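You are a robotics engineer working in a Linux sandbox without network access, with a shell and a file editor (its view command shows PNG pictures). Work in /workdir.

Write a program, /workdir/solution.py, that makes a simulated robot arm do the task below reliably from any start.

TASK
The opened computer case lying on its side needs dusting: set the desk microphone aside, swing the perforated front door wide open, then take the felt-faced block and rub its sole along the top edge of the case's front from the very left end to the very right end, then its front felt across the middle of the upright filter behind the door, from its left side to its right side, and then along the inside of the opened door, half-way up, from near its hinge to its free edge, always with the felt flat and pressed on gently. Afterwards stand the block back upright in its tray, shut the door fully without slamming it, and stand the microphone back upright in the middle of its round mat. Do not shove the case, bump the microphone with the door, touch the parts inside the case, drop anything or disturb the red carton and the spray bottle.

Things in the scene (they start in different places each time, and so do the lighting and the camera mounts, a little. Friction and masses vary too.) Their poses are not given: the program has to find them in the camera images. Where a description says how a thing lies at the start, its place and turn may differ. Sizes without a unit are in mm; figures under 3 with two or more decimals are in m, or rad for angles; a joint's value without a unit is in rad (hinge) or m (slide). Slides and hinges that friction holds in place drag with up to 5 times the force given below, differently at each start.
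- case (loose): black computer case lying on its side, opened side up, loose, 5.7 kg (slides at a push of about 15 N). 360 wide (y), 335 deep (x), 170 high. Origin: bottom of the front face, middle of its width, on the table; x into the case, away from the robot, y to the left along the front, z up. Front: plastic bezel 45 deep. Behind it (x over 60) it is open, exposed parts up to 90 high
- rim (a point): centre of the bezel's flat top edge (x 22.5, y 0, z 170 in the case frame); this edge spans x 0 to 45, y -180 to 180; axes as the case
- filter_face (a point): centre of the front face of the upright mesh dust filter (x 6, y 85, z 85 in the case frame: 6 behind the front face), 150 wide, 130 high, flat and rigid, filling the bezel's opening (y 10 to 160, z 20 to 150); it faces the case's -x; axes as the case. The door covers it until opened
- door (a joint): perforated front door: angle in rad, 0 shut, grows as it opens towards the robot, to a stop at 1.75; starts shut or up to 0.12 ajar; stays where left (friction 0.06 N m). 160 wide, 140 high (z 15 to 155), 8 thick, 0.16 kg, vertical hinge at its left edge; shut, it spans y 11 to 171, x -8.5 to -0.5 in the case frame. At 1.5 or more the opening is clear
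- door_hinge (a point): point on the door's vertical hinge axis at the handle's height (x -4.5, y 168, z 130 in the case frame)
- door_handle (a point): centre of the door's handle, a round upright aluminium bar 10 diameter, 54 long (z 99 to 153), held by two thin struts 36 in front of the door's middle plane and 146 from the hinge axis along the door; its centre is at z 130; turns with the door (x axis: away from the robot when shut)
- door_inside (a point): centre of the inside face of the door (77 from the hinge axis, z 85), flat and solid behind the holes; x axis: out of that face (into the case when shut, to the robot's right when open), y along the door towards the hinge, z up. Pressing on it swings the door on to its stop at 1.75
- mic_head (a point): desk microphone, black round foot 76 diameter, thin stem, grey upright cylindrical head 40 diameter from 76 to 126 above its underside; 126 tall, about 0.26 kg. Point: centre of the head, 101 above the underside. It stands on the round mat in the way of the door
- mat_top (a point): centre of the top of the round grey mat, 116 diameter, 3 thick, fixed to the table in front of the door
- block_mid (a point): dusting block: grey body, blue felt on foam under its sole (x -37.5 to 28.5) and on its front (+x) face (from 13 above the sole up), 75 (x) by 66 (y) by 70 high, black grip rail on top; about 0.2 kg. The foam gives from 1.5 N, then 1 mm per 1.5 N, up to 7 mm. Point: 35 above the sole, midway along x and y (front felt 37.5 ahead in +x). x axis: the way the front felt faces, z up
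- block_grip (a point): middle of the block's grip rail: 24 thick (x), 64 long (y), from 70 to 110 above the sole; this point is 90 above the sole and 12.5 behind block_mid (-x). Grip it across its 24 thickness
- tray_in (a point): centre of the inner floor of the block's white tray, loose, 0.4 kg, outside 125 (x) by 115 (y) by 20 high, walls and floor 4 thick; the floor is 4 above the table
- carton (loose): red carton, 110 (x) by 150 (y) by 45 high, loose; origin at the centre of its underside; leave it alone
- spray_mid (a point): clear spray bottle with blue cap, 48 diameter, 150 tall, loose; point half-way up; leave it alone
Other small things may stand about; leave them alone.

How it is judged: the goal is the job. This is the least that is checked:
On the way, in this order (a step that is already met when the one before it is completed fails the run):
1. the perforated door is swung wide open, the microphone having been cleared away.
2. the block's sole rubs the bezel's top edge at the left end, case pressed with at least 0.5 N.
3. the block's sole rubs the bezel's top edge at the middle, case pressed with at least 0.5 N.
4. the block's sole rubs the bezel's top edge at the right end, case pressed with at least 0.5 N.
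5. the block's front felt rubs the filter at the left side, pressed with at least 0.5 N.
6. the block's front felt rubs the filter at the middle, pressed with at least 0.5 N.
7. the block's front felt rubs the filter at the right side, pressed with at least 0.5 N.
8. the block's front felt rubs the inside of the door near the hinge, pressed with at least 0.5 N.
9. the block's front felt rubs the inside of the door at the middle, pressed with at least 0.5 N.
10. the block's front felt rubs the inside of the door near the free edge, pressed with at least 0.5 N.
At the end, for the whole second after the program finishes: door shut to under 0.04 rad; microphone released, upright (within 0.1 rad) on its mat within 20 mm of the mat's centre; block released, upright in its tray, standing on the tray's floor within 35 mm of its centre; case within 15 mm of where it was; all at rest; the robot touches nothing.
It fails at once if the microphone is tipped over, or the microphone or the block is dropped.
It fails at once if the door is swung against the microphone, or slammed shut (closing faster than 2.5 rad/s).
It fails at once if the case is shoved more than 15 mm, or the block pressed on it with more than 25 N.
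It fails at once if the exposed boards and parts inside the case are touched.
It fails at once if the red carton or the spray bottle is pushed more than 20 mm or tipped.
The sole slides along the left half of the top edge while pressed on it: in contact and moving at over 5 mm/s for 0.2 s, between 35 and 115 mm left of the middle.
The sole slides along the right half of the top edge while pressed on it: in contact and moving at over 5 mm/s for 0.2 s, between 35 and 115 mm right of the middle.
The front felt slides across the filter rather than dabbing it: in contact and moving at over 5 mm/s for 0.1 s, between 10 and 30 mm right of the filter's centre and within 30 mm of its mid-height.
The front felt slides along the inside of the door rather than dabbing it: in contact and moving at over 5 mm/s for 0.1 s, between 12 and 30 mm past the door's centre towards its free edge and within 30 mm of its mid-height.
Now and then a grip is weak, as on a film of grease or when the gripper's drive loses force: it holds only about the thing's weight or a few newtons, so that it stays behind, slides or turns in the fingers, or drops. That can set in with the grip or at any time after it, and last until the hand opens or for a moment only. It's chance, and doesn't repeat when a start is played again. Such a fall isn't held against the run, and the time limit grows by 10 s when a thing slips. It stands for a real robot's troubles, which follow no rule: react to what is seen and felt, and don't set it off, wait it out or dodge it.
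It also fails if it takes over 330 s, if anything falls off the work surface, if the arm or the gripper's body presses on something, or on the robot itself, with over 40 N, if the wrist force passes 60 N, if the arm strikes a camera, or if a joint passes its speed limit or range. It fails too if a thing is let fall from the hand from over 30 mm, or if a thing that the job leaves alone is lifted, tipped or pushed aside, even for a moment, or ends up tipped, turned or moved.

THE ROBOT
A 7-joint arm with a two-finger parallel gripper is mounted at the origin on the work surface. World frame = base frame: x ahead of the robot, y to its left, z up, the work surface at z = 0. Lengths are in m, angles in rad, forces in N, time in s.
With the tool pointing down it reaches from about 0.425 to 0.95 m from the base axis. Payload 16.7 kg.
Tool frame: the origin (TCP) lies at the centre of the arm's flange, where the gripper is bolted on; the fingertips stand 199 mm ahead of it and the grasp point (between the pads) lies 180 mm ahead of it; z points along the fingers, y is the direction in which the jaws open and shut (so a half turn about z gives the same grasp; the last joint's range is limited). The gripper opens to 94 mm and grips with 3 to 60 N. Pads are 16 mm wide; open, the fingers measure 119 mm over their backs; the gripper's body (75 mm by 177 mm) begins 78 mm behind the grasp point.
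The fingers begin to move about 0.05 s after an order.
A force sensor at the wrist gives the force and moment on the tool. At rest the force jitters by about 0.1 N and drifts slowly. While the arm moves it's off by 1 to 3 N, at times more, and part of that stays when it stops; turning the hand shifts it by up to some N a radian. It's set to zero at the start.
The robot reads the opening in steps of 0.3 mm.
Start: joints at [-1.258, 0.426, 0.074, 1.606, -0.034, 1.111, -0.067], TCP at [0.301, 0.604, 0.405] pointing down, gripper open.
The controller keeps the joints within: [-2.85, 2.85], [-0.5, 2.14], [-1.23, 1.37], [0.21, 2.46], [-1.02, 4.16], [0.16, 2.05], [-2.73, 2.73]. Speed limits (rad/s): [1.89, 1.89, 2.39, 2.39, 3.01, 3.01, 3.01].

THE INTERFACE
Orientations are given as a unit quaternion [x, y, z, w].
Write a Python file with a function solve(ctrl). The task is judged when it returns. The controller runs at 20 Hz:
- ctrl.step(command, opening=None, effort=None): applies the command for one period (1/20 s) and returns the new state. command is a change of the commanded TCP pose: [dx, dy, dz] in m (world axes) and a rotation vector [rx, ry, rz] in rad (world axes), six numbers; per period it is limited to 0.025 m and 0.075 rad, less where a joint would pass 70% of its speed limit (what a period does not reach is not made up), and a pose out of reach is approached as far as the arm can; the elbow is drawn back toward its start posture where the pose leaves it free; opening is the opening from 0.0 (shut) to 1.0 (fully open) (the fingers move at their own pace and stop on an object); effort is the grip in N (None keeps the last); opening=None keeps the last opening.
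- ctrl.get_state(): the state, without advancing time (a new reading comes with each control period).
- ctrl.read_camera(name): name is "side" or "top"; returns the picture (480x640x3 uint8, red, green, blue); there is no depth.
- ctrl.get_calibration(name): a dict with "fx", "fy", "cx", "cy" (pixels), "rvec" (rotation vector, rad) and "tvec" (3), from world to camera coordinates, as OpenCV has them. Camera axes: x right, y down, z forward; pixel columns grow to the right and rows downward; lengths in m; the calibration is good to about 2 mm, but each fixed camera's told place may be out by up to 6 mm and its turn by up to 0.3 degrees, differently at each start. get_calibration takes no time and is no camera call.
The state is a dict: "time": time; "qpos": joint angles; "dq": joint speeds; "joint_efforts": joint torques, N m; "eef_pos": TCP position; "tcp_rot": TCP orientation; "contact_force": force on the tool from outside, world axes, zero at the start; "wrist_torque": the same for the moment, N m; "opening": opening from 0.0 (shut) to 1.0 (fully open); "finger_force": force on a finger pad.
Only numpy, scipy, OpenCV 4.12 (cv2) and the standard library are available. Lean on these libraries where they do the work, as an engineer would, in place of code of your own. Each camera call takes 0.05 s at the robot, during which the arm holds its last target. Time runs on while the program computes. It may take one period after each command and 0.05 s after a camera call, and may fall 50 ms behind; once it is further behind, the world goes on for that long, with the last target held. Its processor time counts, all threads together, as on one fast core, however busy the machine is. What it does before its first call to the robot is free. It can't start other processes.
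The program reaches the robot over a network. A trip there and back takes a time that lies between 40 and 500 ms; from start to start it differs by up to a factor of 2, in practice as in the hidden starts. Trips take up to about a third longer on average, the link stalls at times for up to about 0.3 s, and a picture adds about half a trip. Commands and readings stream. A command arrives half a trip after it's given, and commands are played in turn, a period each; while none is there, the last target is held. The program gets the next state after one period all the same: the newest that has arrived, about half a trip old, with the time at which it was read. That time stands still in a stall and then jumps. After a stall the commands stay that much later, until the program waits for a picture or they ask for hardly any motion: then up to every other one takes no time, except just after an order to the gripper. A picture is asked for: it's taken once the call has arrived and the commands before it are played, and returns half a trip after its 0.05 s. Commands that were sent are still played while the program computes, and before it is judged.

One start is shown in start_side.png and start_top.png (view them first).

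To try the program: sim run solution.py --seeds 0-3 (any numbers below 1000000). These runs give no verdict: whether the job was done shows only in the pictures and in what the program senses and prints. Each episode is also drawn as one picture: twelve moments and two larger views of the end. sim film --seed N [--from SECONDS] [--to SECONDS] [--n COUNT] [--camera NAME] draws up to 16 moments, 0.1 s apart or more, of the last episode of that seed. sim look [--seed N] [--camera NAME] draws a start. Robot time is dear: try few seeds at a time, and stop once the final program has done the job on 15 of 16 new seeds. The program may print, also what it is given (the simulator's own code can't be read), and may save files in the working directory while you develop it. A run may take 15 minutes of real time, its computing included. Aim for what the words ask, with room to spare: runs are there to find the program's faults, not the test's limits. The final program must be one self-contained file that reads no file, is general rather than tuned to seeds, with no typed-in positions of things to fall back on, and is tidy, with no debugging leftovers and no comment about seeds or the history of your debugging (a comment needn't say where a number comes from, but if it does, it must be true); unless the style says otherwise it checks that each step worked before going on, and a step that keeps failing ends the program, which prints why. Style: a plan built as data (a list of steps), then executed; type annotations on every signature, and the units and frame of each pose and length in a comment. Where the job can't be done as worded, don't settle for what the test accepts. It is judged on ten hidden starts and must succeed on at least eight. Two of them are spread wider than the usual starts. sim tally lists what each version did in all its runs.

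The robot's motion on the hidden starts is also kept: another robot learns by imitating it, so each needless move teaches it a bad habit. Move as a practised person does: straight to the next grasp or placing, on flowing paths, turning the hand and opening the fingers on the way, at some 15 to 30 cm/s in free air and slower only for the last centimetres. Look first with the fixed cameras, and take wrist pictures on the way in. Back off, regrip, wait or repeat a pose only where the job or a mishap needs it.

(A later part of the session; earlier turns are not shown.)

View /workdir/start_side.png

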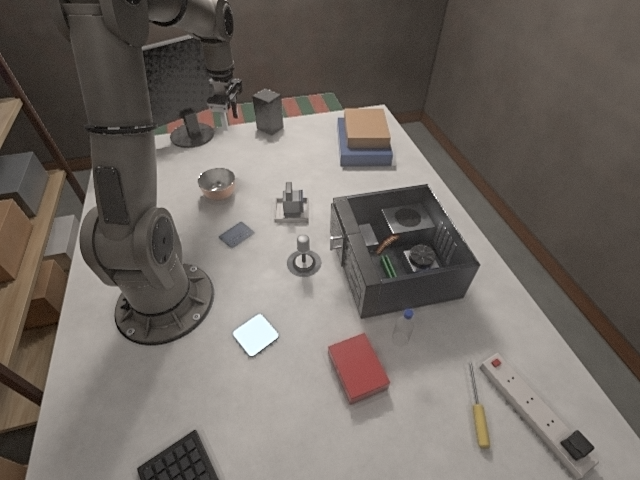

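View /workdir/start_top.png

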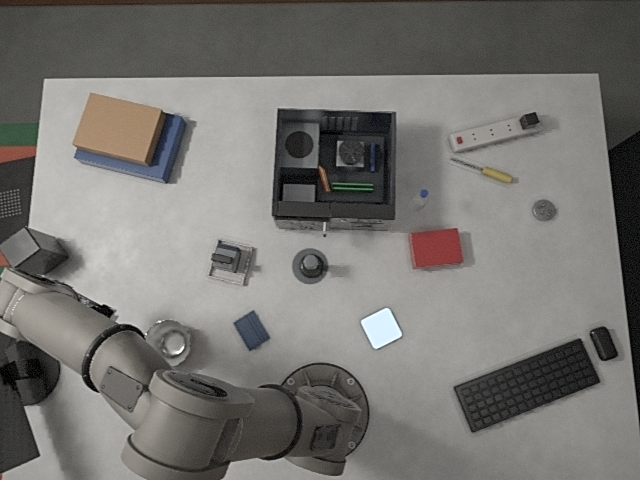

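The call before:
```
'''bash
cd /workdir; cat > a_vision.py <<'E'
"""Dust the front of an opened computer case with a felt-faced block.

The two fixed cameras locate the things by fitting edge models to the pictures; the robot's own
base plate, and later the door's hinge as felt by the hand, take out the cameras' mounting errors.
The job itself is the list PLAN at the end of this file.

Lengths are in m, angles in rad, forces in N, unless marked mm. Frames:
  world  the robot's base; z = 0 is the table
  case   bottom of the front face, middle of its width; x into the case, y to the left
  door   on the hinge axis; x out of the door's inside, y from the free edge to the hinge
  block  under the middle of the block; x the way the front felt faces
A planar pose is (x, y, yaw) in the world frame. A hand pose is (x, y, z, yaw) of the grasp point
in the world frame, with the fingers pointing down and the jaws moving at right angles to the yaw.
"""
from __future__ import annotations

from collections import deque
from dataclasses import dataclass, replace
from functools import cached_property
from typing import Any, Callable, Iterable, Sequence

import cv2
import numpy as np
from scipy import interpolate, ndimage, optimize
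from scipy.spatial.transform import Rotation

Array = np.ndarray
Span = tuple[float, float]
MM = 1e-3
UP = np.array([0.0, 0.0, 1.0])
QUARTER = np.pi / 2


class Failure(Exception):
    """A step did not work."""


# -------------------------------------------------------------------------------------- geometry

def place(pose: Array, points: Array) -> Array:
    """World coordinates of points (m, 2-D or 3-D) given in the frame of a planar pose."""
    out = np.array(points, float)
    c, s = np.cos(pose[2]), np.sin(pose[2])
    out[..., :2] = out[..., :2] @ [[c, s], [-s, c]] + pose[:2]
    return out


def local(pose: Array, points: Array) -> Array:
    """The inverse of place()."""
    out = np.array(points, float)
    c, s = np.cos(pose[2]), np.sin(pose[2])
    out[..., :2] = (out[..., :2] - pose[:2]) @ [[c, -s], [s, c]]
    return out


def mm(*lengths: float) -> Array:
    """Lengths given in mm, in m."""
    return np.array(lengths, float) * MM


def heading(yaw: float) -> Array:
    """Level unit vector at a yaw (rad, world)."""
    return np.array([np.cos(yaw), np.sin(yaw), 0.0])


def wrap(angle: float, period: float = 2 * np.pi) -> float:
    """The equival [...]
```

View /workdir/m.png

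View /workdir/p1.png

View /workdir/p.png

```text
0 [-97. -56.] 0.502 [ 452.  416. -254.]
1 [-92. -58.] 0.432 [ 406. -489.  -26.]
2 [-107.  -56.] 0.485 [482. 502. 243.]
3 [-121.  -56.] 0.445 [ 430. -368.  324.]
4 [-110.  -56.] 0.506 [ 413. -323.   63.]
5 [-116.  -57.] 0.493 [538. 356. -57.]
6 [-112.  -58.] 0.483 [391. 468. 355.]
7 [-105.  -58.] 0.448 [ 357. -376. -175.]
8 [-96. -55.] 0.491 [ 343. -297.  -14.]
9 [-86. -55.] 0.447 [403. 383. 396.]
10 [-112.  -55.] 0.481 [ 428. -402.  310.]
11 [-103.  -55.] 0.478 [ 405. -300.   50.]
12 [-83. -55.] 0.425 [430. 519. 215.]
13 [-104.  -55.] 0.487 [521. 378.  76.]
14 [-92. -55.] 0.45 [ 439. -333.  165.]
15 [-110.  -58.] 0.438 [  772.   539. -1893.]
16 [-121.  -55.] 0.447 [392. 470. 406.]
17 [-115.  -57.] 0.442 [ 457. -412. -201.]
18 [-111.  -55.] 0.452 [ 416. -421. -301.]
19 [-122.  -55.] 0.464 [ 444. -464.  231.]
20 [-118.  -56.] 0.433 [457. 347. 509.]
21 [-100.  -56.] 0.511 [393. 306. 133.]
22 [-115.  -58.] 0.489 [ 381. -389.  -94.]
23 [-94. -56.] 0.432 [ 469.  442. -135.]
24 [-91. -57.] 0.43 [ 404.  351. -272.]
25 [-137.  -55.] 0.448 [ 382. -419. -375.]
26 [-116.  -55.] 0.474 [ 448. -379.   72.]
27 [-111.  -57.] 0.476 [ 524.  300. -375.]
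seed 0: ran (13.12 s, 1.68 s of it while the program computed)
  peaks (forces smoothed over 0.04 s; joint_speed as a share of its limit): {'wrist_N': 39.09, 'joint_speed': 0.21}
  printed:
    8.1 mic down True 0.10115988647028143
    Traceback (most recent call last):
      File "/workdir/dev.py", line 866, in solve
        try: _solve(c)
             ~~~~~~^^^
      File "/workdir/dev.py", line 849, in solve
        step.skill(job, *step.arguments)
        ~~~~~~~~~~^^^^^^^^^^^^^^^^^^^^^^
      File "/workdir/dev.py", line 734, in swing_door
        self.reach(self.handle(hinge, angle), BAR_OPEN)
        ~~~~~~~~~~^^^^^^^^^^^^^^^^^^^^^^^^^^^^^^^^^^^^^
      File "/workdir/dev.py", line 690, in reach
        self.go(at_height(pose, HAND_CRUISE), pose)
        ~~~~~~~^^^^^^^^^^^^^^^^^^^^^^^^^^^^^^^^^^^^
      File "/workdir/dev.py", line 685, in go
        self.arm.arrive()
        ~~~~~~~~~~~~~~~^^
      File "/workdir/dev.py", line 585, in arrive
        raise Failure("the arm did not reach its pose")
    program.Failure: the arm did not reach its pose
    
    LOG d2adeb
seed 1: ran (12.0 s, 0.89 s of it while the program computed)
  peaks (forces smoothed over 0.04 s; joint_speed as a share of its limit): {'wrist_N': 42.0, 'joint_speed': 0.29}
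  printed:
    7.0 mic down True 0.10118317726737366
    Traceback (most recent call last):
      File "/workdir/dev.py", line 866, in solve
        try: _solve(c)
             ~~~~~~^^^
      File "/workdir/dev.py", line 849, in solve
        step.skill(job, *step.arguments)
        ~~~~~~~~~~^^^^^^^^^^^^^^^^^^^^^^
      File "/workdir/dev.py", line 734, in swing_door
        self.reach(self.handle(hinge, angle), BAR_OPEN)
        ~~~~~~~~~~^^^^^^^^^^^^^^^^^^^^^^^^^^^^^^^^^^^^^
      File "/workdir/dev.py", line 690, in reach
        self.go(at_height(pose, HAND_CRUISE), pose)
        ~~~~~~~^^^^^^^^^^^^^^^^^^^^^^^^^^^^^^^^^^^^
      File "/workdir/dev.py", line 685, in go
        self.arm.arrive()
        ~~~~~~~~~~~~~~~^^
      File "/workdir/dev.py", line 585, in arrive
        raise Failure("the arm did not reach its pose")
    program.Failure: the arm did not reach its pose
    
    LOG be9eec
seed 2: ran (11.57 s, 1.29 s of it while the program computed)
  peaks (forces smoothed over 0.04 s; joint_speed as a share of its limit): {'wrist_N': 31.43, 'joint_speed': 0.25}
  printed:
    7.9 mic down True 0.10115422610460864
    Traceback (most recent call last):
      File "/workdir/dev.py", line 866, in solve
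        try: _solve(c)
             ~~~~~~^^^
      File "/workdir/dev.py", line 849, in solve
        step.skill(job, *step.arguments)
        ~~~~~~~~~~^^^^^^^^^^^^^^^^^^^^^^
      File "/workdir/dev.py", line 734, in swing_door
        self.reach(self.handle(hinge, angle), BAR_OPEN)
        ~~~~~~~~~~^^^^^^^^^^^^^^^^^^^^^^^^^^^^^^^^^^^^^
      File "/workdir/dev.py", line 690, in reach
        self.go(at_height(pose, HAND_CRUISE), pose)
        ~~~~~~~^^^^^^^^^^^^^^^^^^^^^^^^^^^^^^^^^^^^
      File "/workdir/dev.py", line 684, in go
        self.arm.move(*exit_poses, *poses, watch=watch)
        ~~~~~~~~~~~~~^^^^^^^^^^^^^^^^^^^^^^^^^^^^^^^^^^
      File "/workdir/dev.py", line 571, in move
        raise Failure("the hand bumped into something")
    program.Failure: the hand bumped into something
    
    LOG 3e4f60
seed 3: ran (13.52 s, 1.25 s of it while the program computed)
  peaks (forces smoothed over 0.04 s; joint_speed as a share of its limit): {'wrist_N': 44.92, 'joint_speed': 0.26}
  printed:
    8.4 mic down True 0.10111889957087758
    Traceback (most recent call last):
      File "/workdir/dev.py", line 866, in solve
        try: _solve(c)
             ~~~~~~^^^
      File "/workdir/dev.py", line 849, in solve
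        step.skill(job, *step.arguments)
        ~~~~~~~~~~^^^^^^^^^^^^^^^^^^^^^^
      File "/workdir/dev.py", line 734, in swing_door
        self.reach(self.handle(hinge, angle), BAR_OPEN)
        ~~~~~~~~~~^^^^^^^^^^^^^^^^^^^^^^^^^^^^^^^^^^^^^
      File "/workdir/dev.py", line 690, in reach
        self.go(at_height(pose, HAND_CRUISE), pose)
        ~~~~~~~^^^^^^^^^^^^^^^^^^^^^^^^^^^^^^^^^^^^
      File "/workdir/dev.py", line 685, in go
        self.arm.arrive()
        ~~~~~~~~~~~~~~~^^
      File "/workdir/dev.py", line 585, in arrive
        raise Failure("the arm did not reach its pose")
    program.Failure: the arm did not reach its pose
    
    LOG a8c63d
seed 0 drawn, picture: /workdir/pics/film_34_0.png
seed 1 drawn, picture: /workdir/pics/film_34_1.png
seed 2 drawn, picture: /workdir/pics/film_34_2.png
seed 3 drawn, picture: /workdir/pics/film_34_3.png
4 run
[(7.0, 'mic down Tru')]
Traceback (most recent call last):
  File "/workdir/sh.py", line 10, in <module>
    plot(t[m],[('pos',p[m]),('err mm',(c-p)[m]*1e3,(-3,3)),('F',g('contact_force')[m],(-12,12)),('F from moment, Tz*10',np.c_[Fm,T[:,2]*10][m],(-10,10)),('gap mm, finger N',np.c_[g('opening')*94,g('finger_force')][m]),('speed',np.linalg.norm(np.diff(c,axis=0,prepend=c[:1]),axis=1)[m]*20)],H=250)
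    ~~~~^^^^^^^^^^^^^^^^^^^^^^^^^^^^^^^^^^^^^^^^^^^^^^^^^^^^^^^^^^^^^^^^^^^^^^^^^^^^^^^^^^^^^^^^^^^^^^^^^^^^^^^^^^^^^^^^^^^^^^^^^^^^^^^^^^^^^^^^^^^^^^^^^^^^^^^^^^^^^^^^^^^^^^^^^^^^^^^^^^^^^^^^^^^^^^^^^^^^^^^^^^^^^^^^^^^^^^^^^^^^^^^^^^^^^^^^^^^^^^^^^^^^^^^^^^^^^^^^^^^^^^^^^^^^^^^^^^^^^^^^^^^^^^^^
  File "/workdir/pl.py", line 7, in plot
    n,y=r[:2]; y=np.asarray(y,float).reshape(len(t),-1)
                 ~~~~~~~~~~~~~~~~~~~~~~~~~~~^^^^^^^^^^^
ValueError: cannot reshape array of size 0 into shape (0,newaxis)
```

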